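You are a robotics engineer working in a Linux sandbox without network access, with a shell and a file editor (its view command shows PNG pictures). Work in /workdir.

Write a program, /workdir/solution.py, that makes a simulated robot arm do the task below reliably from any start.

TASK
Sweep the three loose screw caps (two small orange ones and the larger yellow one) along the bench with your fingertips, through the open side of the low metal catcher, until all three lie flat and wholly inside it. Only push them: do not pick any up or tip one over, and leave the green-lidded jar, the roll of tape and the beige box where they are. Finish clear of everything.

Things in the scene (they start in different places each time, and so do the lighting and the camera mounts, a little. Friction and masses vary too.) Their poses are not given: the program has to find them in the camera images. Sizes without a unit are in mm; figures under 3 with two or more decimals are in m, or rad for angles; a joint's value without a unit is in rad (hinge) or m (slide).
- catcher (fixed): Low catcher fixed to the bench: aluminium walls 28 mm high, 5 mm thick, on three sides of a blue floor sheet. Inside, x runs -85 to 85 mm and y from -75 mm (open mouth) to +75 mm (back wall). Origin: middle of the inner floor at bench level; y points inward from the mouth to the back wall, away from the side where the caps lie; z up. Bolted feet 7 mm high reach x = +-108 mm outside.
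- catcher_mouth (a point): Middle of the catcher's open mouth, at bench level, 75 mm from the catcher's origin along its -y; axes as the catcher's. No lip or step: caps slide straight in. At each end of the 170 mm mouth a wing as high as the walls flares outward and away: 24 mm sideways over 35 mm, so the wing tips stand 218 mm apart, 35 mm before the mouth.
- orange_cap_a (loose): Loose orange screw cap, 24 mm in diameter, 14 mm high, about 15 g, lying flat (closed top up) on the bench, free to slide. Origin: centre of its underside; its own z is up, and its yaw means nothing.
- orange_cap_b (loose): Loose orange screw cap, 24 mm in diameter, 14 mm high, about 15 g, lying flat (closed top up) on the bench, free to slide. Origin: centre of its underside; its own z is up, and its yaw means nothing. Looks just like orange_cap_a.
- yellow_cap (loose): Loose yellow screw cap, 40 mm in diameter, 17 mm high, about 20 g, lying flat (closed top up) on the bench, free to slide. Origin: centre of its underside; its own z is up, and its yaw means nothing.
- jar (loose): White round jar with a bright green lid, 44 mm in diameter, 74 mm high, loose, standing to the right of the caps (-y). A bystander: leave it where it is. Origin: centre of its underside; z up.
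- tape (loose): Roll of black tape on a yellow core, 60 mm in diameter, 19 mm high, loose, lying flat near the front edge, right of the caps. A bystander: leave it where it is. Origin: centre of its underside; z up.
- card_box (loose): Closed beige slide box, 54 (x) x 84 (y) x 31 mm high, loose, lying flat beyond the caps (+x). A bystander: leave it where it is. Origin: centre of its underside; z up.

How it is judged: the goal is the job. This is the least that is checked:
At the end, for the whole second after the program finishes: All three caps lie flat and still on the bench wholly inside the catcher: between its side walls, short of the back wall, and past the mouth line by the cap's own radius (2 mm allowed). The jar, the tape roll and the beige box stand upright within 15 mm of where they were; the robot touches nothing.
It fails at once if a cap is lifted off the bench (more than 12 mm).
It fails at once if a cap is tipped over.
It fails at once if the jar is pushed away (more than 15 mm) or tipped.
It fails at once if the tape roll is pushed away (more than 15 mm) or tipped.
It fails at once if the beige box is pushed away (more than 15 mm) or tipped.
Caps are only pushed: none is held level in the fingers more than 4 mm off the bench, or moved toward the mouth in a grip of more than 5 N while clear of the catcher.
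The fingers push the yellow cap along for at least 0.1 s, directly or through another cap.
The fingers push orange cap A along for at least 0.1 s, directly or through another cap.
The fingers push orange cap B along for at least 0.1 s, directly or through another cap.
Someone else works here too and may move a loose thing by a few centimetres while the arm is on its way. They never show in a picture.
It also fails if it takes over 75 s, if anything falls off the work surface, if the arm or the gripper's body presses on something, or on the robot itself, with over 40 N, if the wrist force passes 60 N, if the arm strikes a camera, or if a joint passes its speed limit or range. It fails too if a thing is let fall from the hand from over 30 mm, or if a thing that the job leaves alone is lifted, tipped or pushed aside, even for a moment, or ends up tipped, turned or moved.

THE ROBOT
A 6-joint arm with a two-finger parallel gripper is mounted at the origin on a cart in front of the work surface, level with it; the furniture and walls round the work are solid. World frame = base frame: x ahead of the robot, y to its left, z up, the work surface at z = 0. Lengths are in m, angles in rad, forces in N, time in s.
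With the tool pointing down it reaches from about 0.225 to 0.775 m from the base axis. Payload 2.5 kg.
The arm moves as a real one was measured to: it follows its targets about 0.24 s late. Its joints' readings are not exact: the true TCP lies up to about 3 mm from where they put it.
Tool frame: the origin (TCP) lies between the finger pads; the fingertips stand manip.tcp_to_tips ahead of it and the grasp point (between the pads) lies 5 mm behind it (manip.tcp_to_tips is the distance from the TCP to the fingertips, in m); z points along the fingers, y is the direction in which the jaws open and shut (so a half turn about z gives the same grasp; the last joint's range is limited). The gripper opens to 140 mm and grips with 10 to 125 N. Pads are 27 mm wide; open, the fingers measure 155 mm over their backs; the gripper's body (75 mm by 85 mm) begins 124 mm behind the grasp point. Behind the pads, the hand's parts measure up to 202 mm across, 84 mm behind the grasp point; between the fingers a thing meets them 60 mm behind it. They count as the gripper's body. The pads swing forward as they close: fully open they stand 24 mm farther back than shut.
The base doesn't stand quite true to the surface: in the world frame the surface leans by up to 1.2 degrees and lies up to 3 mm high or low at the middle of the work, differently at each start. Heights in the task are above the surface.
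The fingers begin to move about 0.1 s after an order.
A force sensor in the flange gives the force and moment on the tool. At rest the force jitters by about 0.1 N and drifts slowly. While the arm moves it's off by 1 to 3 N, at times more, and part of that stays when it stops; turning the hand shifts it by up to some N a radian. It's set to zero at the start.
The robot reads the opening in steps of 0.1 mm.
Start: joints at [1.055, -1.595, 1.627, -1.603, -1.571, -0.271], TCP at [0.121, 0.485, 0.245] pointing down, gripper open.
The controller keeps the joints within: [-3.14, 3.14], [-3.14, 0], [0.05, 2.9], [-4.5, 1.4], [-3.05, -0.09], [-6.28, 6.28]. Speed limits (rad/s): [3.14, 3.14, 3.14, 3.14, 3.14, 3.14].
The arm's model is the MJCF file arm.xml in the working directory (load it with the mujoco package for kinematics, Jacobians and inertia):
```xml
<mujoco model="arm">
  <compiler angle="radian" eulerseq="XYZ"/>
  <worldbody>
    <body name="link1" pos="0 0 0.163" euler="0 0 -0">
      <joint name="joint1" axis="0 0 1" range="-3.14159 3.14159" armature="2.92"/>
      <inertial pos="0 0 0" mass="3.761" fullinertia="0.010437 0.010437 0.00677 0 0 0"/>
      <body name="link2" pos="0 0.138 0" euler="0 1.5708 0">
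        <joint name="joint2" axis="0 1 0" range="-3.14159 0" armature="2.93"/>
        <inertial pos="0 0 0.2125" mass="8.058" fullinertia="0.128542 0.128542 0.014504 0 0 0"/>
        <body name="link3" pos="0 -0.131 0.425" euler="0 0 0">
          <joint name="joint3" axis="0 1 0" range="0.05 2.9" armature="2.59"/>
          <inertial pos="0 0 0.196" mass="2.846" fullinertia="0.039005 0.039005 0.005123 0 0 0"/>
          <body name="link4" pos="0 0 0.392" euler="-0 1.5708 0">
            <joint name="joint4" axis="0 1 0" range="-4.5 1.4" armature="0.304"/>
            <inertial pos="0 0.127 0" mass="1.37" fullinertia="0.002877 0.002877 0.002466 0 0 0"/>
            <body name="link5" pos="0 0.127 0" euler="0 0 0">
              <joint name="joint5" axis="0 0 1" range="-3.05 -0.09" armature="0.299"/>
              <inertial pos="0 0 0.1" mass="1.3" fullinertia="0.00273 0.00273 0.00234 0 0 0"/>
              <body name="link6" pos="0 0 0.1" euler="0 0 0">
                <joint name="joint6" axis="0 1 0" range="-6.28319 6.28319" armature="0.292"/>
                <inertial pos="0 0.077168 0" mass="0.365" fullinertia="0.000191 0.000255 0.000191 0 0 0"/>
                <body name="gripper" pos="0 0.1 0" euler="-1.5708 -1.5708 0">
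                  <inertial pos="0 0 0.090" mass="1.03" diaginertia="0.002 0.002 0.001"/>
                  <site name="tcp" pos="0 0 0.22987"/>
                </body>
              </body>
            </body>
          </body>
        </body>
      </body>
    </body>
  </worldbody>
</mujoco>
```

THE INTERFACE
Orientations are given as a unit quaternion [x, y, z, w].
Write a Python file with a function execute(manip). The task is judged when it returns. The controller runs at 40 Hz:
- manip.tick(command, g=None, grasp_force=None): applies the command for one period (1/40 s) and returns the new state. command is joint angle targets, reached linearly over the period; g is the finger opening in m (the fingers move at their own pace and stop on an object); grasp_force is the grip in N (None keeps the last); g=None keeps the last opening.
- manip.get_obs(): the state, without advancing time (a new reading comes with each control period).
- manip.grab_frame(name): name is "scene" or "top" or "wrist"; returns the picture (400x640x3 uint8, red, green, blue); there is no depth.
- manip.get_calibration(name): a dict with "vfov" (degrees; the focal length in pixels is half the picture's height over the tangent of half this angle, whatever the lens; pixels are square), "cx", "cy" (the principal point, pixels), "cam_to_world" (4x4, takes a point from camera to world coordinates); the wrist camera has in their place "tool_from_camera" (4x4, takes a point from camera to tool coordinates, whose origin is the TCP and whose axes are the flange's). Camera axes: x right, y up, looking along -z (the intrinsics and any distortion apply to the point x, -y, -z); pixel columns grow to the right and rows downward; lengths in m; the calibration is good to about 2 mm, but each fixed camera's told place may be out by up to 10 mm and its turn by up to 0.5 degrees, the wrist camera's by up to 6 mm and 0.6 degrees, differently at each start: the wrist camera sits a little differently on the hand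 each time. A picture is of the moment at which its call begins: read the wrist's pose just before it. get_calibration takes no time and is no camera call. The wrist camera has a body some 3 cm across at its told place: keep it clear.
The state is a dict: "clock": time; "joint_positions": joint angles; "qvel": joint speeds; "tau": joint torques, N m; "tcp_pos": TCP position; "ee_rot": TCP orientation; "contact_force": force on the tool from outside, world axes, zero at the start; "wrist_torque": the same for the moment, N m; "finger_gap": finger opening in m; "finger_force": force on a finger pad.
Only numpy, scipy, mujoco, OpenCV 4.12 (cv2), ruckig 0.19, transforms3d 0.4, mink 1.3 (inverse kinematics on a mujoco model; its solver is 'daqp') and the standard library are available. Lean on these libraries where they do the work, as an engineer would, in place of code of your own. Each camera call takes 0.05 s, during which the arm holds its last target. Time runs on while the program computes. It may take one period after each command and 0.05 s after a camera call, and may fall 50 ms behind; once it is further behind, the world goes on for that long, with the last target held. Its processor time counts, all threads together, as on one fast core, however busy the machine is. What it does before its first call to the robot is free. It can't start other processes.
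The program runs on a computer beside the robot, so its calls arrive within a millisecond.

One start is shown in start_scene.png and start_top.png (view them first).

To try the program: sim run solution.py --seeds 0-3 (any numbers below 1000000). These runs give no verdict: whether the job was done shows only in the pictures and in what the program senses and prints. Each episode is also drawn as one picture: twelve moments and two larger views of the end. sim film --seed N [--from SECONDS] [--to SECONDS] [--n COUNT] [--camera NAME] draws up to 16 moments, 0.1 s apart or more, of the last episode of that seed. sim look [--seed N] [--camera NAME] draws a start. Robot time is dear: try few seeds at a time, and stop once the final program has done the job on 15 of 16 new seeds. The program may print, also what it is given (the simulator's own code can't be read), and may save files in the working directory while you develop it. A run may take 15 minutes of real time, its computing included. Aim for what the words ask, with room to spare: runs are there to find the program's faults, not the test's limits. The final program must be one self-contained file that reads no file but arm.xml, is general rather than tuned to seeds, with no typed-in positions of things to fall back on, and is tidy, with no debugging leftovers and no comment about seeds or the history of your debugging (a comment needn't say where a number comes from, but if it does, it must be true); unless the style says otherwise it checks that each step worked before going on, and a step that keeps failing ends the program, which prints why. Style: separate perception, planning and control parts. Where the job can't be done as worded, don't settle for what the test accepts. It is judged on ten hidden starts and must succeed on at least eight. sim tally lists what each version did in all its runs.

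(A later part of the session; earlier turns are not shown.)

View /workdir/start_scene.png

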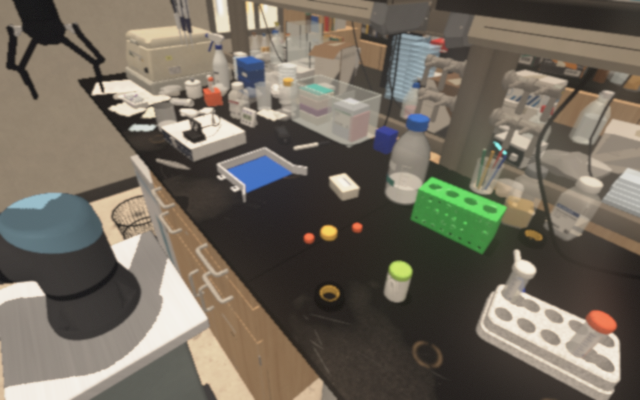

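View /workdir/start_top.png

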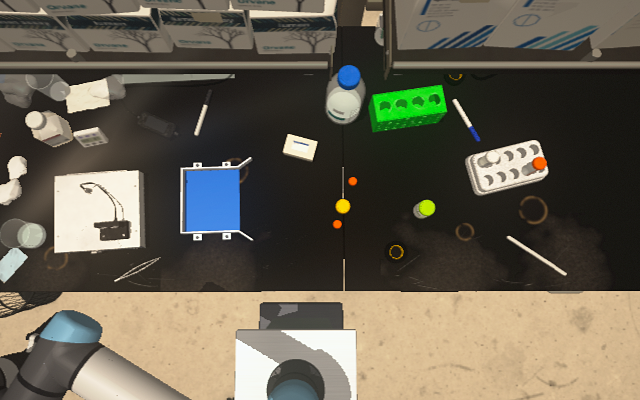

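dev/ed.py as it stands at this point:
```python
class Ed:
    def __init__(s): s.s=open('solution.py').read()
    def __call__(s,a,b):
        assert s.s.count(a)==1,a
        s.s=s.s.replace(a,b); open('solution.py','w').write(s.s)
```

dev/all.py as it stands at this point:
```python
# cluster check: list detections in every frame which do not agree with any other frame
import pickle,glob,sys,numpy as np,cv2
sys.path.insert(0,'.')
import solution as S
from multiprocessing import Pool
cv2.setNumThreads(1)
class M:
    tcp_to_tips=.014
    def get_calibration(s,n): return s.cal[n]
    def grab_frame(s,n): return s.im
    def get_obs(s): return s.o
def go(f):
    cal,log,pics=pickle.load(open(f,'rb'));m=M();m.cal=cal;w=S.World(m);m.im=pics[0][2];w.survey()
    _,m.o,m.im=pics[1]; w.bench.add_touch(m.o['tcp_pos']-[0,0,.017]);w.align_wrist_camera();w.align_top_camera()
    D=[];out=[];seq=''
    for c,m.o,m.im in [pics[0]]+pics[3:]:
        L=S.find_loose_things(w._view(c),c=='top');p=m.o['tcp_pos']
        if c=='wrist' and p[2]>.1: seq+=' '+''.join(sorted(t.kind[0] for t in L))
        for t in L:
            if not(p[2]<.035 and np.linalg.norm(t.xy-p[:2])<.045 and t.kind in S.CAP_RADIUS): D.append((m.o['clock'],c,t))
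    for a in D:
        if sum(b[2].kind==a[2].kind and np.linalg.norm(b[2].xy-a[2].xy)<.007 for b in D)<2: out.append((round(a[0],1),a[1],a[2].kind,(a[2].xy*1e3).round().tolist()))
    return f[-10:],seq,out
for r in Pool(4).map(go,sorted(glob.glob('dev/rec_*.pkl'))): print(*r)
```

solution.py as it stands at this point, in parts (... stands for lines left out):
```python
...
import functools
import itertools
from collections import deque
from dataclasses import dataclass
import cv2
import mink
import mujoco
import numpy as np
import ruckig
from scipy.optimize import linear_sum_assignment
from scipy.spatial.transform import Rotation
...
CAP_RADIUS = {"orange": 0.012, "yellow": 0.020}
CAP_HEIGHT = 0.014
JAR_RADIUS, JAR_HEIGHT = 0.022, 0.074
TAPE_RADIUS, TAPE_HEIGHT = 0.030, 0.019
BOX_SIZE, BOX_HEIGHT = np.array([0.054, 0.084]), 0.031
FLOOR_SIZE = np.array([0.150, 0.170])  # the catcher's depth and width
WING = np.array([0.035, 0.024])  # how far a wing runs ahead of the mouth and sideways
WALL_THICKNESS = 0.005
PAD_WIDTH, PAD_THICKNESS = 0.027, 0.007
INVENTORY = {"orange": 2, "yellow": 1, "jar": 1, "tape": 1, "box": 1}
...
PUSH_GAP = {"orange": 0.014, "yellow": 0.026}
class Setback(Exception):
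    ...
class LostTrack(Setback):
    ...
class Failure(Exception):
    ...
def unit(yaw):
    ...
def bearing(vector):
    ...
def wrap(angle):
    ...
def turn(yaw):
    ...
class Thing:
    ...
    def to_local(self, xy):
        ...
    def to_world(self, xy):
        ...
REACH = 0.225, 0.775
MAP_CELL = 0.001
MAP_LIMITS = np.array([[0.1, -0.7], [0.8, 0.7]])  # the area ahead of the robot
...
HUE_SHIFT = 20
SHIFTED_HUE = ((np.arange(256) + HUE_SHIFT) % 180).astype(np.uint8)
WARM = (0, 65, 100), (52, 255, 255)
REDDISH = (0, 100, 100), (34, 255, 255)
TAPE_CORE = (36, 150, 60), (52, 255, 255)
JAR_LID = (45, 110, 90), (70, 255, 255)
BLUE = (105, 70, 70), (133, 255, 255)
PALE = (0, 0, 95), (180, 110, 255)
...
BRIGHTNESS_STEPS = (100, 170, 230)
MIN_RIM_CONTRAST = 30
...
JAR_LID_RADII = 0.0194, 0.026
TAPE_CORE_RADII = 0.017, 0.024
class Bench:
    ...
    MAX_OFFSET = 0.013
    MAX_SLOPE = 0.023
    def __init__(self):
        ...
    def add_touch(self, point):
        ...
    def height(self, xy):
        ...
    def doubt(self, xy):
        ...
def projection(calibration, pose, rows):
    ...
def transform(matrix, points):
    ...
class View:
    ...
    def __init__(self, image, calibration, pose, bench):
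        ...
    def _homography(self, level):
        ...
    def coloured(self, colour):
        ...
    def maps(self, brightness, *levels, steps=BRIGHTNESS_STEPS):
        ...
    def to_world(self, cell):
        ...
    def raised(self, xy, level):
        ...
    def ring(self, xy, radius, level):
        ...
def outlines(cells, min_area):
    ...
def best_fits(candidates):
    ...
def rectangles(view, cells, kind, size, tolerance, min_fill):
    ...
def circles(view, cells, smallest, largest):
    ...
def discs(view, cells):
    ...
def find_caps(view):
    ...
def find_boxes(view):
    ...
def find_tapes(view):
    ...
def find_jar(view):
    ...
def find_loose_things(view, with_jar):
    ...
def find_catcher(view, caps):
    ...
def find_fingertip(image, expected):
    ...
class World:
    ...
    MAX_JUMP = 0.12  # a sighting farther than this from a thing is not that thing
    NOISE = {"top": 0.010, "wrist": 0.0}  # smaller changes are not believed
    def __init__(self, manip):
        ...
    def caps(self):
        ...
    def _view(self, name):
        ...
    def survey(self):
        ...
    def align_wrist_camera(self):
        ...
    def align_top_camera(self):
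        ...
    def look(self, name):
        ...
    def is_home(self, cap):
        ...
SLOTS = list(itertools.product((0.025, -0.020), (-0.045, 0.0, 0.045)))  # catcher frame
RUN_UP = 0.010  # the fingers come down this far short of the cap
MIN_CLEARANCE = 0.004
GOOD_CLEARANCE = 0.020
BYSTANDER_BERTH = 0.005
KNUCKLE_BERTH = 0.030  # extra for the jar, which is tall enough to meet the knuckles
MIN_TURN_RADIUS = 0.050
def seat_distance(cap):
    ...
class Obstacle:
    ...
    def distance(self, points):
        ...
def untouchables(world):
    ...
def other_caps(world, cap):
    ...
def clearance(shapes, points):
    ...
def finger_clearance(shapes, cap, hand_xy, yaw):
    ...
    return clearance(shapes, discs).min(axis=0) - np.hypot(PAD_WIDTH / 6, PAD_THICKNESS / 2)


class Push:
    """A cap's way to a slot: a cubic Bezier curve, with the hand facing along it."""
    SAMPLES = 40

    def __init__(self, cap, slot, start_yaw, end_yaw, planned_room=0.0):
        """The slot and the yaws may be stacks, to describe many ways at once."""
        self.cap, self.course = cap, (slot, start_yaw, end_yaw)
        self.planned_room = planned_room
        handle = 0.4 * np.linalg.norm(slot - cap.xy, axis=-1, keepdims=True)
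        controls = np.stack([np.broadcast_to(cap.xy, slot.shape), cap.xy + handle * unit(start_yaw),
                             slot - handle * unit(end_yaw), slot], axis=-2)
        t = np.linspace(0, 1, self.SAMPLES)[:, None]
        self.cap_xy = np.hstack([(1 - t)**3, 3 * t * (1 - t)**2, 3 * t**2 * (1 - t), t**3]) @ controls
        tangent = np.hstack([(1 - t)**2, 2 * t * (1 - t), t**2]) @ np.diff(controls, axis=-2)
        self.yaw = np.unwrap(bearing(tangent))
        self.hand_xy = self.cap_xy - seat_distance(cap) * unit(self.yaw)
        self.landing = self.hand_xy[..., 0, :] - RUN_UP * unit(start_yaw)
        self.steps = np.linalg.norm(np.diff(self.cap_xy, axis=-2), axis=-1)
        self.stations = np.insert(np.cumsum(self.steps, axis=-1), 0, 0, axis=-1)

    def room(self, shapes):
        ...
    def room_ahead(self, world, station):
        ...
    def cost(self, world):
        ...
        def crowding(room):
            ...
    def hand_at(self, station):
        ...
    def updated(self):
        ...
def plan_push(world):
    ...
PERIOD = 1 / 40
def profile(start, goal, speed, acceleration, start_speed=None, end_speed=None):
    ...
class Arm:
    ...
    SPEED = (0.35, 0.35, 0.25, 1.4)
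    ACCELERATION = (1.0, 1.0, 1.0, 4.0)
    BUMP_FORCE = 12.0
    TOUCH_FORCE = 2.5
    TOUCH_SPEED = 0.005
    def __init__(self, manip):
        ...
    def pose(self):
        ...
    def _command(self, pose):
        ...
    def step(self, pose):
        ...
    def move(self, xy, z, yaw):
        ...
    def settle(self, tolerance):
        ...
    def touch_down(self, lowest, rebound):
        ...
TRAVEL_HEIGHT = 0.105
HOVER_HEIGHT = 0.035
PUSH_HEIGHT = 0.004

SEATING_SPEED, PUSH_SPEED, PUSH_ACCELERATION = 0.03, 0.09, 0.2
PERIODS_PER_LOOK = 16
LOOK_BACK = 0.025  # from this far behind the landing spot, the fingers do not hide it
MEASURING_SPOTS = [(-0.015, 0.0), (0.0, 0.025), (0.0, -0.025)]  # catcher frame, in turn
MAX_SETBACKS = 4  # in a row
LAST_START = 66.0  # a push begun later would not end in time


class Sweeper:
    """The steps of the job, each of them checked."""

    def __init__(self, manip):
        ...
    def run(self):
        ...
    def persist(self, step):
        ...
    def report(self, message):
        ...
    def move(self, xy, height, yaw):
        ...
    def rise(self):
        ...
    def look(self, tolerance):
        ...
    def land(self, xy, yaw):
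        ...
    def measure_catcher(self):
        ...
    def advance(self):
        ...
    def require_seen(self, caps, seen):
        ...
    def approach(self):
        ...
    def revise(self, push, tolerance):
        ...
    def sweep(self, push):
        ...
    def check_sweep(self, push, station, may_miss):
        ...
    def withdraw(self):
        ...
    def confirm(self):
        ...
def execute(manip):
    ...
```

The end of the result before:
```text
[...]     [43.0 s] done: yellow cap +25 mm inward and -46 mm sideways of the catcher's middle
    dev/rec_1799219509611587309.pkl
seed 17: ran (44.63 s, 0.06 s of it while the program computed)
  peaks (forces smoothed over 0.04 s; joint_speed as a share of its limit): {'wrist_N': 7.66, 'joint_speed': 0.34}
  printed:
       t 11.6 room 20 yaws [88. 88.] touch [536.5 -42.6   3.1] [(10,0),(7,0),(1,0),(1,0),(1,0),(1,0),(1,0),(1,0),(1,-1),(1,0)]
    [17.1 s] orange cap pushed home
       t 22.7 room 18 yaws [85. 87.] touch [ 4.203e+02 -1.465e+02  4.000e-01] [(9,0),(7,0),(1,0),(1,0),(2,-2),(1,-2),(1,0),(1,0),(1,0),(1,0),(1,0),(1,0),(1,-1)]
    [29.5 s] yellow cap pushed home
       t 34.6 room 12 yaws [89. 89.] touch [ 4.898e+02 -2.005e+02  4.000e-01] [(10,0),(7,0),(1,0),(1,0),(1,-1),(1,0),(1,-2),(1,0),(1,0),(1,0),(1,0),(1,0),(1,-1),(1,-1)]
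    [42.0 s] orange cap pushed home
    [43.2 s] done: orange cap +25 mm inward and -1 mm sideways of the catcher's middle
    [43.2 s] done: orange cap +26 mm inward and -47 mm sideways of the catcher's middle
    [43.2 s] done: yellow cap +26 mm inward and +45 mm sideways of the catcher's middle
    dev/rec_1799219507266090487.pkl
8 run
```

```bash
cd /workdir; sed -i 's/LAST_START = 66.0/LAST_START = 64.0/' solution.py; cat > dev/f.py <<'E'
import pickle,glob,numpy as np
for f in sorted(glob.glob('dev/rec_*.pkl')):
    cal,log,pics=pickle.load(open(f,'rb'))
    F=np.array([o['contact_force'] for o in log]);P=np.array([o['tcp_pos'] for o in log]);T=np.array([o['clock'] for o in log])
    d=np.array([np.linalg.norm(F[i]-np.median(F[max(0,i-11):i+1],0)) for i in range(len(F))])
    v=np.r_[0,np.linalg.norm(np.diff(P[:,:2],axis=0),axis=1)*40]
    push=(P[:,2]<.03)&(v>.01)
    ev=T[d>4];print(f[-10:],'max force jump while sweeping %.1f'%d[push].max(),'events',np.round(ev[np.r_[True,np.diff(ev)>.5]],1),'pad force',max(o['finger_force'] for o in log))
E
python dev/f.py; cat > dev/p.py <<'E'
import sys,numpy as np
sys.path.insert(0,'.')
import solution as S
from multiprocessing import Pool
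def go(seed):
    r=np.random.default_rng(seed);u=r.uniform
    w=S.World.__new__(S.World)
    w.catcher=S.Thing('catcher',np.array([u(.45,.51),u(.2,.28)]),np.pi/2+u(-.3,.3))
    T=[S.Thing(k,np.array([x+u(-.012,.012),u(-.175,-.01)])) for k,x in zip(r.permutation(['orange','orange','yellow']),(.422,.485,.548))]
    T+=[S.Thing('box',np.array([u(.63,.66),u(-.12,0)]),u(-.35,.35)),S.Thing('jar',np.array([u(.44,.55),u(-.36,-.31)])),S.Thing('tape',np.array([u(.33,.36),u(-.3,-.25)]))]
    w.things=T
    for _ in range(50):
        t=T[r.integers(6) if r.random()<.3 else r.integers(3)];old=t.xy;t.xy=old+u(.015,.045)*S.unit(u(0,6.3))
        if all(S.clearance(S.other_caps(w,c),c.xy)>S.CAP_RADIUS[c.kind] and S.clearance(S.untouchables(w),c.xy)>S.CAP_RADIUS[c.kind] for c in w.caps):break
        t.xy=old
    rooms=[]
    for k in range(3):
        try:p=S.plan_push(w)
        except S.Setback: return seed,None,[(t.kind,(t.xy*1e3).round()) for t in T]
        rooms.append(p.planned_room);p.cap.xy=p.course[0]
    return seed,min(rooms),None
R=Pool(4).map(go,range(600))
print([r for r in R if r[1] is None]); x=np.array([r[1] for r in R if r[1] is not None])*1e3
print(np.percentile(x,[0,1,5,25,50]).round(1),(x<0).sum())
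E
OMP_NUM_THREADS=1 OPENBLAS_NUM_THREADS=1 python dev/p.py; python dev/all.py; python dev/miss.py
```

```bash
cd /workdir; cat solution.py; python -m pyflakes solution.py; awk 'length>100' solution.py
```

```text
921511.pkl max force jump while sweeping 1.9 events [ 5.  11.5 22.4 34.7] pad force 7.044961529318243
941521.pkl max force jump while sweeping 1.7 events [ 5.9 11.9 23.9 36.6] pad force 4.263620842248201
694785.pkl max force jump while sweeping 1.8 events [ 5.4 12.3 23.  34.6] pad force 7.629479903698666
019575.pkl max force jump while sweeping 1.9 events [ 6.5 12.7 23.3 34.4] pad force 5.823547527543269
065322.pkl max force jump while sweeping 1.8 events [ 6.1 12.2 23.5 34. ] pad force 4.489139677025378
090487.pkl max force jump while sweeping 2.0 events [ 4.6 11.5 22.6 34.4] pad force 4.553222411050228
587309.pkl max force jump while sweeping 2.0 events [ 5.4 11.4 22.8 35.4] pad force 5.575423302361742
829187.pkl max force jump while sweeping 2.1 events [ 5.2 12.6 23.2 35.1] pad force 5.4741236788686365
[(132, None, [(np.str_('yellow'), array([455., 289.])), (np.str_('orange'), array([410., 283.])), (np.str_('orange'), array([560., -15.])), ('box', array([609., -27.])), ('jar', array([ 462., -322.])), ('tape', array([ 336., -252.]))]), (274, None, [(np.str_('orange'), array([464., 244.])), (np.str_('orange'), array([509., 243.])), (np.str_('yellow'), array([557., -83.])), ('box', array([ 614., -138.])), ('jar', array([ 459., -311.])), ('tape', array([ 349., -264.]))]), (368, None, [(np.str_('orange'), array([423., 270.])), (np.str_('orange'), array([468., 273.])), (np.str_('yellow'), array([559., -32.])), ('box', array([612., -43.])), ('jar', array([ 473., -347.])), ('tape', array([ 333., -273.]))])]
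[-32.    0.6   7.1  12.3  13. ] 6
921511.pkl  boy o ot oo by ooy ooy []
941521.pkl  boo o oy oo by ooy ooy []
694785.pkl  booy y oo oy bo ooy ooy [(0.0, 'top', 'orange', [420.0, -22.0])]
019575.pkl  booy y boo oy bo ooy booy []
065322.pkl  booy y boo oy o ooy ooy []
090487.pkl  boy o oy oy o ooy ooy []
587309.pkl  oy o ot oo by ooy ooy [(0.0, 'top', 'orange', [430.0, -168.0])]
829187.pkl  boo o boy oo y ooy ooy []
295 0
```

```text
"""Sweep three screw caps into the catcher with the fingertips.

The fingers are held less than a cap's width apart and moved edge first, so that the
cap seats itself against their two leading edges and can be steered without a grip.
The top camera gives the layout, the wrist camera the exact places, and light touches
the height of the bench. Units are m, rad, s and N. A hand pose is (x, y, z, yaw): the
place of the fingertips, pointing down, and the direction of the tool's x axis.
"""
import functools
import itertools
from collections import deque
from dataclasses import dataclass

import cv2
import mink
import mujoco
import numpy as np
import ruckig
from scipy.optimize import linear_sum_assignment
from scipy.spatial.transform import Rotation

# Sizes of things.
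CAP_RADIUS = {"orange": 0.012, "yellow": 0.020}
CAP_HEIGHT = 0.014
JAR_RADIUS, JAR_HEIGHT = 0.022, 0.074
TAPE_RADIUS, TAPE_HEIGHT = 0.030, 0.019
BOX_SIZE, BOX_HEIGHT = np.array([0.054, 0.084]), 0.031
FLOOR_SIZE = np.array([0.150, 0.170])  # the catcher's depth and width
WING = np.array([0.035, 0.024])  # how far a wing runs ahead of the mouth and sideways
WALL_THICKNESS = 0.005
PAD_WIDTH, PAD_THICKNESS = 0.027, 0.007
INVENTORY = {"orange": 2, "yellow": 1, "jar": 1, "tape": 1, "box": 1}

# Finger openings for pushing, well below the caps' diameters.
PUSH_GAP = {"orange": 0.014, "yellow": 0.026}


class Setback(Exception):
    """A step went wrong, and may be tried again."""


class LostTrack(Setback):
    """The known layout may be wrong, so the bench must be surveyed again."""


class Failure(Exception):
    """The job cannot be finished."""


def unit(yaw):
    return np.stack([np.cos(yaw), np.sin(yaw)], axis=-1)


def bearing(vector):
    return np.arctan2(vector[..., 1], vector[..., 0])


def wrap(angle):
    return (angle + np.pi) % (2 * np.pi) - np.pi


def turn(yaw):
    return np.array([unit(yaw), unit(yaw + np.pi / 2)]).T


@dataclass(eq=False)
class Thing:
    """Something on the bench. The catcher's yaw points from its mouth to its back."""
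    kind: str
    xy: np.ndarray
    yaw: float = 0.0

    def to_local(self, xy):
        return (xy - self.xy) @ turn(self.yaw)

    def to_world(self, xy):
        return self.xy + np.asarray(xy) @ turn(self.yaw).T


# --------------------------------------------------------------------------------------
# Perception
# --------------------------------------------------------------------------------------

REACH = 0.225, 0.775
MAP_CELL = 0.001
MAP_LIMITS = np.array([[0.1, -0.7], [0.8, 0.7]])  # the area ahead of the robot

# Colour ranges in OpenCV's HSV, with the hue shifted so that red is not split in two.
# They are wide because strong exposure turns orange to yellow and blue to cyan.
HUE_SHIFT = 20
SHIFTED_HUE = ((np.arange(256) + HUE_SHIFT) % 180).astype(np.uint8)
WARM = (0, 65, 100), (52, 255, 255)
REDDISH = (0, 100, 100), (34, 255, 255)
TAPE_CORE = (36, 150, 60), (52, 255, 255)
JAR_LID = (45, 110, 90), (70, 255, 255)
BLUE = (105, 70, 70), (133, 255, 255)
PALE = (0, 0, 95), (180, 110, 255)
# Shadows call for a low brightness threshold and glare for a high one, so all of these
# are tried, and the outline that fits best is kept.
BRIGHTNESS_STEPS = (100, 170, 230)
MIN_RIM_CONTRAST = 30
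# Ranges of the radii as they come out on the maps.
JAR_LID_RADII = 0.0194, 0.026
TAPE_CORE_RADII = 0.017, 0.024


class Bench:
    """The plane of the bench, fitted to the points where the fingertips touched it."""
    MAX_OFFSET = 0.013
    MAX_SLOPE = 0.023

    def __init__(self):
        self.touches = np.empty((0, 3))
        self.centre = np.zeros(3)
        self.slope = np.zeros(2)

    def add_touch(self, point):
        self.touches = np.vstack([self.touches, point])
        self.centre = self.touches.mean(axis=0)
        spread = self.touches - self.centre
        # The ridge term keeps the plane level in directions the touches do not span.
        normal = spread[:, :2].T @ spread[:, :2] + 0.02**2 * np.eye(2)
        self.slope = np.linalg.solve(normal, spread[:, :2].T @ spread[:, 2])

    def height(self, xy):
        return self.centre[2] + (xy - self.centre[:2]) @ self.slope

    def doubt(self, xy):
        """The most by which height(xy) may be wrong."""
        if not len(self.touches):
            return self.MAX_OFFSET
        return self.MAX_SLOPE * np.linalg.norm(self.touches[:, :2] - xy, axis=1).min()


def projection(calibration, pose, rows):
    """The 3x4 matrix from points to pixels for a camera at the given 4x4 pose."""
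    focal = rows / 2 / np.tan(np.radians(calibration["vfov"]) / 2)
    lens = np.array([[focal, 0, calibration["cx"]], [0, focal, calibration["cy"]], [0, 0, 1]])
    return lens @ np.diag([1.0, -1.0, -1.0]) @ np.linalg.inv(pose)[:3]


def transform(matrix, points):
    return cv2.perspectiveTransform(np.array([points], float), matrix)[0]


class View:
    """One picture, which can be laid out as a map of any level above the bench."""

    def __init__(self, image, calibration, pose, bench):
        self.red = image[..., 0]
        self.hsv = cv2.cvtColor(image, cv2.COLOR_RGB2HSV)
        self.hsv[..., 0] = cv2.LUT(self.hsv[..., 0], SHIFTED_HUE)
        self.bench = bench
        rows, cols = image.shape[:2]
        self.projection = projection(calibration, pose, rows)
        corners = [[0, 0], [cols, 0], [0, rows], [cols, rows]]
        covered = np.clip(transform(np.linalg.inv(self._homography(0)), corners), *MAP_LIMITS)
        self.origin = covered.min(axis=0)
        self.size = [int(span / MAP_CELL) + 1 for span in np.ptp(covered, axis=0)]

    def _homography(self, level):
        plane = [*self.bench.slope, self.bench.height(np.zeros(2)) + level]
        return self.projection @ np.array([[1, 0, 0], [0, 1, 0], plane, [0, 0, 1]])

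    def coloured(self, colour):
        """The picture's brightness where it has the colour, and zero elsewhere."""
        return cv2.inRange(self.hsv, *colour) & self.hsv[..., 2]

    def maps(self, brightness, *levels, steps=BRIGHTNESS_STEPS):
        """For each step, the cells that are at least that bright at every level.

        With the levels of a thing's base and top, this is the thing's footprint.
        """
        grid = np.diag([MAP_CELL, MAP_CELL, 1.0])
        grid[:2, 2] = self.origin
        common = functools.reduce(cv2.min, [
            cv2.warpPerspective(brightness, self._homography(level) @ grid, self.size,
                                flags=cv2.INTER_LINEAR | cv2.WARP_INVERSE_MAP)
            for level in levels])
        return [cv2.threshold(common, step, 1, cv2.THRESH_BINARY)[1] for step in steps]

    def to_world(self, cell):
        return self.origin + MAP_CELL * np.asarray(cell)

    def raised(self, xy, level):
        """Where the line of sight to a cap at xy passes the given level."""
        between = np.linalg.inv(self._homography(level)) @ self._homography(CAP_HEIGHT / 2)
        return transform(between, [xy])[0]

    def ring(self, xy, radius, level):
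        """The (rows, columns) of the pixels on a circle."""
        points = xy + radius * unit(np.linspace(0, 2 * np.pi, 36, endpoint=False))
        pixels = transform(self._homography(level), points).round().astype(int)[:, ::-1]
        return tuple(np.clip(pixels, 0, np.array(self.red.shape) - 1).T)


def outlines(cells, min_area):
    contours = cv2.findContours(cells, cv2.RETR_EXTERNAL, cv2.CHAIN_APPROX_SIMPLE)[0]
    return [c for c in contours if cv2.contourArea(c) * MAP_CELL**2 >= min_area]


def best_fits(candidates):
    """From (misfit, thing) pairs, the best fitting thing at each place."""
    kept = []
    for _, thing in sorted(candidates, key=lambda pair: pair[0]):
        if all(np.linalg.norm(thing.xy - other.xy) > 0.018 for other in kept):
            kept.append(thing)
    return kept


def rectangles(view, cells, kind, size, tolerance, min_fill):
    """Patches of the given (short, long) size; their yaw lies along the short side."""
    for outline in outlines(cells, min_fill * (size - tolerance).prod()):
        centre, sides, degrees = cv2.minAreaRect(outline)
        yaw = np.radians(degrees) + (np.pi / 2 if sides[0] > sides[1] else 0)
        misfit = np.abs(np.sort(sides) * MAP_CELL - size).max()
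        fill = cv2.contourArea(outline) / np.prod(sides)
        hull_fill = cv2.contourArea(cv2.convexHull(outline)) / np.prod(sides)
        if misfit < tolerance and fill > min_fill and hull_fill > 0.85:
            yield misfit, Thing(kind, view.to_world(centre), yaw)


def circles(view, cells, smallest, largest):
    """Round patches: their centre, their radius by area, and their share of set cells."""
    for outline in outlines(cells, 0.2 * smallest**2):
        centre, reach = cv2.minEnclosingCircle(outline)
        area = cv2.contourArea(cv2.convexHull(outline))
        radius = np.sqrt(area / np.pi) * MAP_CELL
        if smallest < radius < largest and area > 0.75 * np.pi * reach**2:
            x, y, w, h = cv2.boundingRect(outline)
            yield view.to_world(centre), radius, cells[y:y + h, x:x + w].sum() / area


def discs(view, cells):
    """The largest discs that fit in each patch, which parts caps that touch.

    Yields the centre, the radius, and whether the disc is the whole patch.
    """
    for outline in outlines(cells, 1.5 * CAP_RADIUS["orange"]**2):
        x, y, w, h = cv2.boundingRect(outline)
        corner = np.array([x - 1, y - 1])
        patch = np.zeros((h + 2, w + 2), np.uint8)
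        cv2.drawContours(patch, [outline - corner], 0, 1, cv2.FILLED)
        patch[1:-1, 1:-1] &= cells[y:y + h, x:x + w]
        for _ in range(3):
            depth = cv2.distanceTransform(patch, cv2.DIST_L2, cv2.DIST_MASK_PRECISE)
            _, deepest, _, peak = cv2.minMaxLoc(depth)
            radius = deepest * MAP_CELL
            if not 0.7 * CAP_RADIUS["orange"] < radius < 1.25 * CAP_RADIUS["yellow"]:
                break
            _, labels, _, centres = cv2.connectedComponentsWithStats(
                (depth > 0.75 * deepest).astype(np.uint8))
            centre = view.to_world(corner + centres[labels[peak[::-1]]])
            yield centre, radius, max(w, h) < 2 * deepest + 5
            cv2.circle(patch, peak, int(deepest) + 1, 0, cv2.FILLED)


def find_caps(view):
    """Caps are outlined in the red channel, where both bench and catcher floor are dark."""
    warm = cv2.dilate(cv2.inRange(view.hsv, *WARM), np.ones((3, 3)))
    reddish = cv2.inRange(view.hsv, *REDDISH) > 0
    candidates = []
    for cells in view.maps(warm & view.red, 0, CAP_HEIGHT):
        for xy, radius, is_whole in discs(view, cells):
            kind = min(CAP_RADIUS, key=lambda k: abs(CAP_RADIUS[k] - radius))
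            inside, rim = (view.ring(xy, CAP_RADIUS[kind] - inset, CAP_HEIGHT / 2)
                           for inset in (0.0035, 0.001))
            outside = np.minimum(*(view.red[view.ring(xy, CAP_RADIUS[kind] + 0.003, level)]
                                   for level in (0, CAP_HEIGHT)))
            contrast = view.red[inside].astype(float) - outside
            saturation = np.median(view.hsv[inside][:, 1])
            # A small disc might be what shows of a half-hidden yellow cap, so it must be
            # reddish, or else whole and bleached by the exposure.
            is_plausible = saturation > 85 and (kind == "yellow" or reddish[rim].mean() > 0.3
                                                or (is_whole and saturation < 240))
            if is_plausible and np.percentile(contrast, 35) > MIN_RIM_CONTRAST:
                candidates.append((-contrast.mean(), Thing(kind, xy)))
    return best_fits(candidates)


def find_boxes(view):
    candidates = []
    for cells in view.maps(view.coloured(PALE), 0, BOX_HEIGHT):
        cells = cv2.morphologyEx(cells, cv2.MORPH_OPEN, np.ones((5, 5)))
        candidates += rectangles(view, cells, "box", BOX_SIZE, tolerance=0.009, min_fill=0.8)
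    return best_fits(candidates)


def find_tapes(view):
    """Black tape does not show on the black bench, but the ring of its core does."""
    cells, = view.maps(view.coloured(TAPE_CORE), TAPE_HEIGHT, steps=(50,))
    rings = circles(view, cv2.dilate(cells, np.ones((3, 3))), *TAPE_CORE_RADII)
    return [Thing("tape", xy) for xy, _, fill in rings if fill < 0.8]


def find_jar(view):
    """The lid can look as yellow as the large cap, but is wider. A list of one or none."""
    cells, = view.maps(view.coloured(JAR_LID), JAR_HEIGHT, steps=(120,))
    lids = [lid for lid in circles(view, cells, *JAR_LID_RADII) if lid[2] > 0.8]
    return [Thing("jar", max(lids, key=lambda lid: lid[1])[0])] if lids else []


def find_loose_things(view, with_jar):
    jars = find_jar(view) if with_jar else []
    caps = [cap for cap in find_caps(view)
            if all(np.linalg.norm(view.raised(cap.xy, JAR_HEIGHT) - jar.xy) > JAR_RADIUS
                   for jar in jars)]
    tapes = [tape for tape in find_tapes(view)
             if all(np.linalg.norm(tape.xy - cap.xy) > TAPE_RADIUS for cap in caps)]
    return [thing for thing in caps + jars + tapes + find_boxes(view)
            if REACH[0] < np.linalg.norm(thing.xy) < REACH[1]]


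def find_catcher(view, caps):
    """The catcher, from its blue floor; its mouth is on the side of the caps."""
    floors = []
    for cells in view.maps(view.coloured(BLUE), 0, steps=(60, *BRIGHTNESS_STEPS)):
        floors += rectangles(view, cells, "catcher", FLOOR_SIZE, tolerance=0.013, min_fill=0.5)
    if not floors:
        raise Setback("the catcher's floor was not found")
    catcher = best_fits(floors)[0]
    if np.median([catcher.to_local(cap.xy)[0] for cap in caps]) > 0:
        catcher.yaw += np.pi
    catcher.yaw = wrap(catcher.yaw)
    return catcher


def find_fingertip(image, expected):
    """The pixel in the middle of a finger's leading tip edge, seen against blue."""
    corner = np.round(expected).astype(int) - (22, 24)
    blue = image[corner[1]:corner[1] + 52, corner[0]:corner[0] + 45, 2]
    finger, floor = np.percentile(blue, 2), np.median(blue[:6])
    dark = (blue < finger + 0.3 * (floor - finger)).astype(np.uint8)
    count, labels, stats, _ = cv2.connectedComponentsWithStats(dark)
    if count > 1 and floor - finger > 30:
        label = 1 + stats[1:, cv2.CC_STAT_AREA].argmax()
        top = stats[label, cv2.CC_STAT_TOP]
        columns = np.nonzero(labels[top + 1:top + 4] == label)[1]
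        if top > 0 and len(columns) and 4 < np.ptp(columns) < 18:
            return corner + [columns.mean(), top - 1]
    raise Setback("a fingertip was not found in the wrist picture")


class World:
    """What is known of the scene, kept up to date from the top and wrist cameras."""
    MAX_JUMP = 0.12  # a sighting farther than this from a thing is not that thing
    NOISE = {"top": 0.010, "wrist": 0.0}  # smaller changes are not believed

    def __init__(self, manip):
        self.manip = manip
        self.calibration = {name: manip.get_calibration(name) for name in self.NOISE}
        self.top_pose = np.array(self.calibration["top"]["cam_to_world"])
< truncated lines 353-549 >
... 0)**2

        slot_depth = world.catcher.to_local(self.cap_xy[..., -1, :])[..., 0]
        cost = (self.stations[..., -1] + 0.1 * turns.sum(axis=-1) - 5 * slot_depth
                + 2 * crowding(np.minimum(cap_room, finger_room).min(axis=-1))
                + crowding(np.minimum(*self.room(caps)).min(axis=-1))
                + crowding(landing_room))
        return np.where(safe, cost, np.inf)

    def hand_at(self, station):
        """The hand's (xy, yaw) once the cap has come this far; negative in the run-up."""
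        x, y, yaw = (np.interp(station, self.stations, v) for v in (*self.hand_xy.T, self.yaw))
        return np.array([x, y]) + min(station, 0) * unit(yaw), yaw

    def updated(self):
        """The same course, from where the cap is now."""
        return Push(self.cap, *self.course, self.planned_room)


def plan_push(world):
    """The best push for any cap that is still outside the catcher."""
    best, best_cost = None, np.inf
    for cap in world.caps:
        if world.is_home(cap):
            continue
        courses = []
        for slot in world.catcher.to_world(SLOTS):
            direct = bearing(slot - cap.xy)
            squared_up = direct + wrap(world.catcher.yaw - direct) * np.array([0, 0.5, 1, 1.5])
            courses += itertools.product([slot], direct + np.radians(range(-75, 76, 15)), squared_up)
        costs = Push(cap, *map(np.array, zip(*courses))).cost(world)
        if costs.min() < best_cost:
            best, best_cost = Push(cap, *courses[costs.argmin()]), costs.min()
    if best is None:
        raise LostTrack("no cap has a safe way to the catcher")
    best.planned_room = best.room_ahead(world, 0)
    return best


# --------------------------------------------------------------------------------------
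# Control
# --------------------------------------------------------------------------------------

PERIOD = 1 / 40


def profile(start, goal, speed, acceleration, start_speed=None, end_speed=None):
    """A jerk-limited straight move, as one position per control period."""
    request = ruckig.InputParameter(len(start))
    request.current_position, request.target_position = list(start), list(goal)
    request.current_velocity = start_speed or [0.0] * len(start)
    request.target_velocity = end_speed or [0.0] * len(start)
    request.max_velocity, request.max_acceleration = list(speed), list(acceleration)
    request.max_jerk = [10 * limit for limit in acceleration]
    request.synchronization = ruckig.Synchronization.Phase
    trajectory = ruckig.Trajectory(len(start))
    ruckig.Ruckig(len(start)).calculate(request, trajectory)
    count = max(1, int(np.ceil(trajectory.duration / PERIOD)))
    times = np.linspace(0, trajectory.duration, count + 1)[1:]
    return np.array([trajectory.at_time(t)[0] for t in times])


class Arm:
    """Moves the downward-pointing hand, and watches the wrist force as it does."""
    SPEED = (0.35, 0.35, 0.25, 1.4)
    ACCELERATION = (1.0, 1.0, 1.0, 4.0)
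    BUMP_FORCE = 12.0
    TOUCH_FORCE = 2.5
    TOUCH_SPEED = 0.005

    def __init__(self, manip):
        self.configuration = mink.Configuration(mujoco.MjModel.from_xml_path("arm.xml"))
        self.task = mink.FrameTask("tcp", "site", position_cost=1.0, orientation_cost=1.0)
        self.manip = manip
        self.state = manip.get_obs()
        self.configuration.update(self.state["joint_positions"])
        self.forces = deque([self.state["contact_force"]], maxlen=12)
        self.target = self.pose
        self.gap = None

    @property
    def pose(self):
        tool_x = Rotation.from_quat(self.state["ee_rot"]).apply([1, 0, 0])
        return np.append(self.state["tcp_pos"] - [0, 0, self.manip.tcp_to_tips], bearing(tool_x))

    def _command(self, pose):
        """Command one period; return the force's change over the last few periods."""
        rotation = mink.SO3.from_z_radians(pose[3]) @ mink.SO3.from_x_radians(np.pi)
        tcp = pose[:3] + np.array([0, 0, self.manip.tcp_to_tips])
        self.task.set_target(mink.SE3.from_rotation_and_translation(rotation, tcp))
        for _ in range(2):
            velocity = mink.solve_ik(self.configuration, [self.task], PERIOD, "daqp", damping=1e-8)
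            self.configuration.integrate_inplace(velocity, PERIOD)
        self.state = self.manip.tick(self.configuration.q, self.gap)
        self.target = np.array(pose)
        self.forces.append(self.state["contact_force"])
        return self.forces[-1] - np.median(self.forces, axis=0)

    def step(self, pose):
        """Command one period; on a bump, go back to just before where it happened."""
        if np.linalg.norm(self._command(pose)) > self.BUMP_FORCE:
            here = self.pose
            lead = self.target[:3] - here[:3]
            here[:3] -= 0.003 * lead / max(np.linalg.norm(lead), 1e-6)
            for _ in range(self.forces.maxlen):
                self._command(here)
            raise Setback("the hand bumped into something")

    def move(self, xy, z, yaw):
        goal = [*xy, z, yaw]
        for pose in profile(self.target, goal, self.SPEED, self.ACCELERATION):
            self.step(pose)

    def settle(self, tolerance):
        """Wait for the arm to catch up with its target, and the fingers with theirs."""
        for _ in range(int(2 / PERIOD)):
            error = self.pose - self.target
            if (np.linalg.norm(error[:3]) < tolerance and abs(wrap(error[3])) < 0.02
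                    and (self.gap is None or abs(self.state["finger_gap"] - self.gap) < 0.001)):
                return
            self.step(self.target)
        raise Setback("the hand did not reach its target")

    def touch_down(self, lowest, rebound):
        """Sink until the fingertips touch, rise by the rebound, and return the point."""
        while self.target[2] > lowest:
            if self._command(self.target - [0, 0, self.TOUCH_SPEED * PERIOD, 0])[2] < self.TOUCH_FORCE:
                continue
            point = self.pose[:3]
            raised = np.array([*self.target[:2], point[2] + rebound, self.target[3]])
            # The arm's lag makes a real contact grow for a moment longer.
            if max(self._command(raised)[2] for _ in range(6)) > 1.5 * self.TOUCH_FORCE:
                return point
        raise Setback("the fingertips did not find the bench")


# --------------------------------------------------------------------------------------
# The job
# --------------------------------------------------------------------------------------

# Heights of the fingertips above the bench.
TRAVEL_HEIGHT = 0.105
HOVER_HEIGHT = 0.035
PUSH_HEIGHT = 0.004

SEATING_SPEED, PUSH_SPEED, PUSH_ACCELERATION = 0.03, 0.09, 0.2
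PERIODS_PER_LOOK = 16
LOOK_BACK = 0.025  # from this far behind the landing spot, the fingers do not hide it
MEASURING_SPOTS = [(-0.015, 0.0), (0.0, 0.025), (0.0, -0.025)]  # catcher frame, in turn
MAX_SETBACKS = 4  # in a row
LAST_START = 64.0  # a push begun later would not end in time


class Sweeper:
    """The steps of the job, each of them checked."""

    def __init__(self, manip):
        self.arm = Arm(manip)
        self.world = World(manip)
        self.start_pose = self.arm.pose
        self.needs_survey = False
        self.measuring_spots = itertools.cycle(MEASURING_SPOTS)

    def run(self):
        self.persist(self.world.survey)
        self.persist(self.measure_catcher)
        while not self.persist(self.advance):
            pass

    def persist(self, step):
        for _ in range(MAX_SETBACKS):
            try:
                return step()
            except Setback as setback:
                reason = setback
                self.needs_survey |= isinstance(setback, LostTrack)
                self.report(f"setback: {reason}")
                self.rise()
        raise Failure(f"{MAX_SETBACKS} setbacks in a row, the last: {reason}")

    def report(self, message):
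        print(f"[{self.arm.state['clock']:4.1f} s] {message}")

    def move(self, xy, height, yaw):
        self.arm.move(xy, self.world.bench.height(xy) + height, yaw)

    def rise(self):
        xy, z, yaw = self.arm.target[:2], *self.arm.target[2:]
        if z < self.world.bench.height(xy) + TRAVEL_HEIGHT - 0.01:
            self.move(xy, TRAVEL_HEIGHT, yaw)

    def look(self, tolerance):
        """Come to rest, update the world, and return what the wrist camera sees."""
        self.arm.settle(tolerance)
        self.world.look("top")
        return self.world.look("wrist")

    def land(self, xy, yaw):
        """Feel for the bench, and end with the fingertips just above it."""
        bench = self.world.bench
        expected, margin = bench.height(xy), bench.doubt(xy) + 0.002
        self.move(xy, margin, yaw)
        self.arm.settle(0.0015)
        bench.add_touch(self.arm.touch_down(expected - margin - 0.004, PUSH_HEIGHT))

    def measure_catcher(self):
        """Touch the catcher's floor, and align both cameras from there."""
        catcher = self.world.catcher
        xy = catcher.to_world(next(self.measuring_spots))
        self.arm.gap = PUSH_GAP["yellow"]
        self.move(xy, TRAVEL_HEIGHT, catcher.yaw)
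        self.land(xy, catcher.yaw)
        self.world.align_wrist_camera()
        self.world.align_top_camera()
        self.rise()

    def advance(self):
        """Push one cap home; return True once all are seen to be there."""
        if self.needs_survey:
            self.arm.move(self.start_pose[:2], *self.start_pose[2:])
            self.arm.settle(0.01)
            self.world.survey()
            self.needs_survey = False
        if all(map(self.world.is_home, self.world.caps)) and self.confirm():
            return True
        if self.arm.state["clock"] > LAST_START:
            raise Failure("there is no time left for another push")
        push = self.approach()
        try:
            self.sweep(push)
        finally:
            self.withdraw()
        self.require_seen([push.cap], self.look(0.015))
        if not self.world.is_home(push.cap):
            raise Setback(f"the {push.cap.kind} cap did not end up in the catcher")
        self.report(f"{push.cap.kind} cap pushed home")
        return False

    def require_seen(self, caps, seen):
        for cap in caps:
            if cap not in seen:
                raise LostTrack(f"the {cap.kind} cap is not where it was expected")

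    def approach(self):
        """Choose a push, and bring the fingertips down behind its cap."""
        push = plan_push(self.world)
        for _ in range(MAX_SETBACKS):
            self.arm.gap = PUSH_GAP[push.cap.kind]
            vantage, yaw = push.hand_at(-RUN_UP - LOOK_BACK)
            self.move(vantage, TRAVEL_HEIGHT, yaw)
            self.require_seen([push.cap], self.look(0.005))
            revised = self.revise(push, 0.012)
            if revised:
                self.move(revised.landing, HOVER_HEIGHT, yaw)
                self.require_seen([push.cap], self.look(0.003))
                revised = self.revise(revised, 0.005)
            if revised:
                self.land(revised.landing, yaw)
                return revised
            self.report("something has moved: planning again")
            self.rise()
            push = plan_push(self.world)
        raise Setback("the scene keeps changing")

    def revise(self, push, tolerance):
        """The push fitted to the latest sightings, or None if that will not do."""
        revised = push.updated()
        holds = (np.linalg.norm(revised.landing - push.landing) < tolerance
                 and np.isfinite(revised.cost(self.world))
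                 and revised.room_ahead(self.world, 0) > min(push.planned_room, 0.008) - 0.006)
        return revised if holds else None

    def sweep(self, push):
        """Seat the cap gently and drive it to its slot, looking at it on the way."""
        seated = min(0.005, push.stations[-1] / 4)
        limit = [PUSH_ACCELERATION]
        stations = np.vstack([
            profile([-RUN_UP], [seated], [SEATING_SPEED], limit, end_speed=[SEATING_SPEED]),
            profile([seated], push.stations[-1:], [PUSH_SPEED], limit, start_speed=[SEATING_SPEED])])
        was_seen = False
        for count, station in enumerate(stations[:, 0]):
            if count % PERIODS_PER_LOOK == 0:
                was_seen = self.check_sweep(push, station, may_miss=was_seen)
            xy, yaw = push.hand_at(station)
            self.arm.step([*xy, self.world.bench.height(xy) + PUSH_HEIGHT, yaw])
        self.arm.settle(0.003)

    def check_sweep(self, push, station, may_miss):
        """Check the cap's seat and the way ahead; return whether the cap was seen."""
        cap, pose = push.cap, self.arm.pose
        seat = Thing("seat", pose[:2] + seat_distance(cap) * unit(pose[3]), pose[3])
        if station > RUN_UP:
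            cap.xy = seat.xy
        seen = self.world.look("wrist")
        if not may_miss:
            self.require_seen([cap], seen)
        ahead, aside = seat.to_local(cap.xy)
        if abs(ahead) > 2 * RUN_UP or abs(aside) > PUSH_GAP[cap.kind] / 2:
            raise Setback(f"the {cap.kind} cap is not in front of the fingers")
        if push.room_ahead(self.world, station) < min(push.planned_room, 0.006) - 0.006:
            raise Setback("something has come into the way")
        return cap in seen

    def withdraw(self):
        """Back away from the cap before rising, so as not to drag it up."""
        self.arm.settle(0.003)
        xy, yaw = self.arm.target[:2], self.arm.target[3]
        self.move(xy - RUN_UP * unit(yaw), PUSH_HEIGHT + 0.001, yaw)
        self.rise()

    def confirm(self):
        """Look into the catcher from above its mouth; True if all the caps are home."""
        catcher = self.world.catcher
        self.move(catcher.to_world([-FLOOR_SIZE[0] / 2, 0.0]), TRAVEL_HEIGHT, catcher.yaw)
        self.require_seen(self.world.caps, self.look(0.001))
        return all(map(self.world.is_home, self.world.caps))


def execute(manip):
    cv2.setNumThreads(1)
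    sweeper = Sweeper(manip)
    try:
        sweeper.run()
    except (Failure, Setback) as reason:
        sweeper.report(f"stopped: {reason}")
        return
    for cap in sweeper.world.caps:
        inward, sideways = 1000 * sweeper.world.catcher.to_local(cap.xy)
        sweeper.report(f"done: {cap.kind} cap {inward:+.0f} mm inward and "
                       f"{sideways:+.0f} mm sideways of the catcher's middle")
        self.cap_xy = np.hstack([(1 - t)**3, 3 * t * (1 - t)**2, 3 * t**2 * (1 - t), t**3]) @ controls
        return np.minimum(*self.room(shapes))[self.stations >= min(station, self.stations[-1])].min()
            courses += itertools.product([slot], direct + np.radians(range(-75, 76, 15)), squared_up)
            if self._command(self.target - [0, 0, self.TOUCH_SPEED * PERIOD, 0])[2] < self.TOUCH_FORCE:
            profile([seated], push.stations[-1:], [PUSH_SPEED], limit, start_speed=[SEATING_SPEED])])
```

```bash
cd /workdir; PYTHONPATH=dev python - <<'E'
from ed import Ed
R=Ed()
a=R.s.index('    def __init__(self, cap, slot, start_yaw');b=R.s.index('        self.hand_xy = self.cap_xy')
R(R.s[a:b],'''    def __init__(self, cap, slot, start_yaw, end_yaw, lead, planned_room=0.0):
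        """lead says how long the start yaw is kept to, as a share of the distance.

        The slot, yaws and lead may be stacks, to describe many ways at once.
        """
        self.cap, self.course = cap, (slot, start_yaw, end_yaw, lead)
        self.planned_room = planned_room
        start_yaw, end_yaw, lead = (np.expand_dims(v, -1) for v in self.course[1:])
        start, slot = np.broadcast_arrays(cap.xy, slot[..., None, :])
        span = np.linalg.norm(slot - start, axis=-1, keepdims=True)
        controls = np.concatenate([start, start + lead[..., None] * span * unit(start_yaw),
                                   slot - 0.4 * span * unit(end_yaw), slot], axis=-2)
        t = np.linspace(0, 1, self.SAMPLES)[:, None]
        s = 1 - t
        self.cap_xy = np.hstack([s**3, 3 * s**2 * t, 3 * s * t**2, t**3]) @ controls
        tangent = np.hstack([s**2, 2 * s * t, t**2]) @ np.diff(controls, axis=-2)
        self.yaw = start_yaw + np.unwrap(wrap(bearing(tangent) - start_yaw))
''')
R("RUN_UP * unit(start_yaw)","RUN_UP * unit(self.yaw[..., 0])")
R('''        return np.minimum(*self.room(shapes))[self.stations >= min(station, self.stations[-1])].min()
''','''        ahead = self.stations >= min(station, self.stations[-1])
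        return np.minimum(*self.room(shapes))[ahead].min()
''')
R('''            squared_up = direct + wrap(world.catcher.yaw - direct) * np.array([0, 0.5, 1, 1.5])
            courses += itertools.product([slot], direct + np.radians(range(-75, 76, 15)), squared_up)
''','''            start_yaws = direct + np.radians(range(-75, 76, 15))
            end_yaws = [direct, *(world.catcher.yaw + np.radians([-20, 0, 20]))]
            courses += itertools.product([slot], start_yaws, end_yaws, (0.25, 0.4))
''')
R('''            if self._command(self.target - [0, 0, self.TOUCH_SPEED * PERIOD, 0])[2] < self.TOUCH_FORCE:
''','''            lower = self.target - [0, 0, self.TOUCH_SPEED * PERIOD, 0]
            if self._command(lower)[2] < self.TOUCH_FORCE:
''')
R('''        seated = min(0.005, push.stations[-1] / 4)
''','''        length = push.stations[-1]
        seated = min(0.005, length / 4)
''')
R("profile([seated], push.stations[-1:],","profile([seated], [length],")
R("# a push begun later would not end in time","# a push begun later is unlikely to end within the 75 s")
E
awk 'length>100' solution.py; sed -i 's/rooms.append(p.planned_room);/rooms.append(p.planned_room);p.planned_room<0 and print(seed,k,p.planned_room,p.cap.kind,[(t.kind[0],*(t.xy*1e3).round().tolist()) for t in T[:4]],np.degrees(p.course[1:3]));/' dev/p.py; time OMP_NUM_THREADS=1 OPENBLAS_NUM_THREADS=1 python dev/p.py
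```

```text
336 1 -0.003217634450959424 orange [('y', 543.0, 263.0), ('o', 488.0, -168.0), ('o', 513.0, -163.0), ('b', 632.0, -32.0)] [88.43169235 88.43169235]
[(132, None, [(np.str_('yellow'), array([455., 289.])), (np.str_('orange'), array([417., 238.])), (np.str_('orange'), array([560., -15.])), ('box', array([609., -27.])), ('jar', array([ 462., -322.])), ('tape', array([ 336., -252.]))]), (274, None, [(np.str_('orange'), array([464., 244.])), (np.str_('orange'), array([509., 243.])), (np.str_('yellow'), array([557., -83.])), ('box', array([ 614., -138.])), ('jar', array([ 459., -311.])), ('tape', array([ 349., -264.]))]), (368, None, [(np.str_('orange'), array([423., 270.])), (np.str_('orange'), array([468., 273.])), (np.str_('yellow'), array([559., -32.])), ('box', array([612., -43.])), ('jar', array([ 473., -347.])), ('tape', array([ 333., -273.]))]), (433, None, [(np.str_('orange'), array([514., 221.])), (np.str_('yellow'), array([476., 273.])), (np.str_('orange'), array([574., -42.])), ('box', array([633., -39.])), ('jar', array([ 470., -319.])), ('tape', array([ 357., -287.]))])]
[-3.2  1.1  7.6 12.5 13. ] 1

real	2m32.041s
user	8m13.406s
sys	0m57.883s
```

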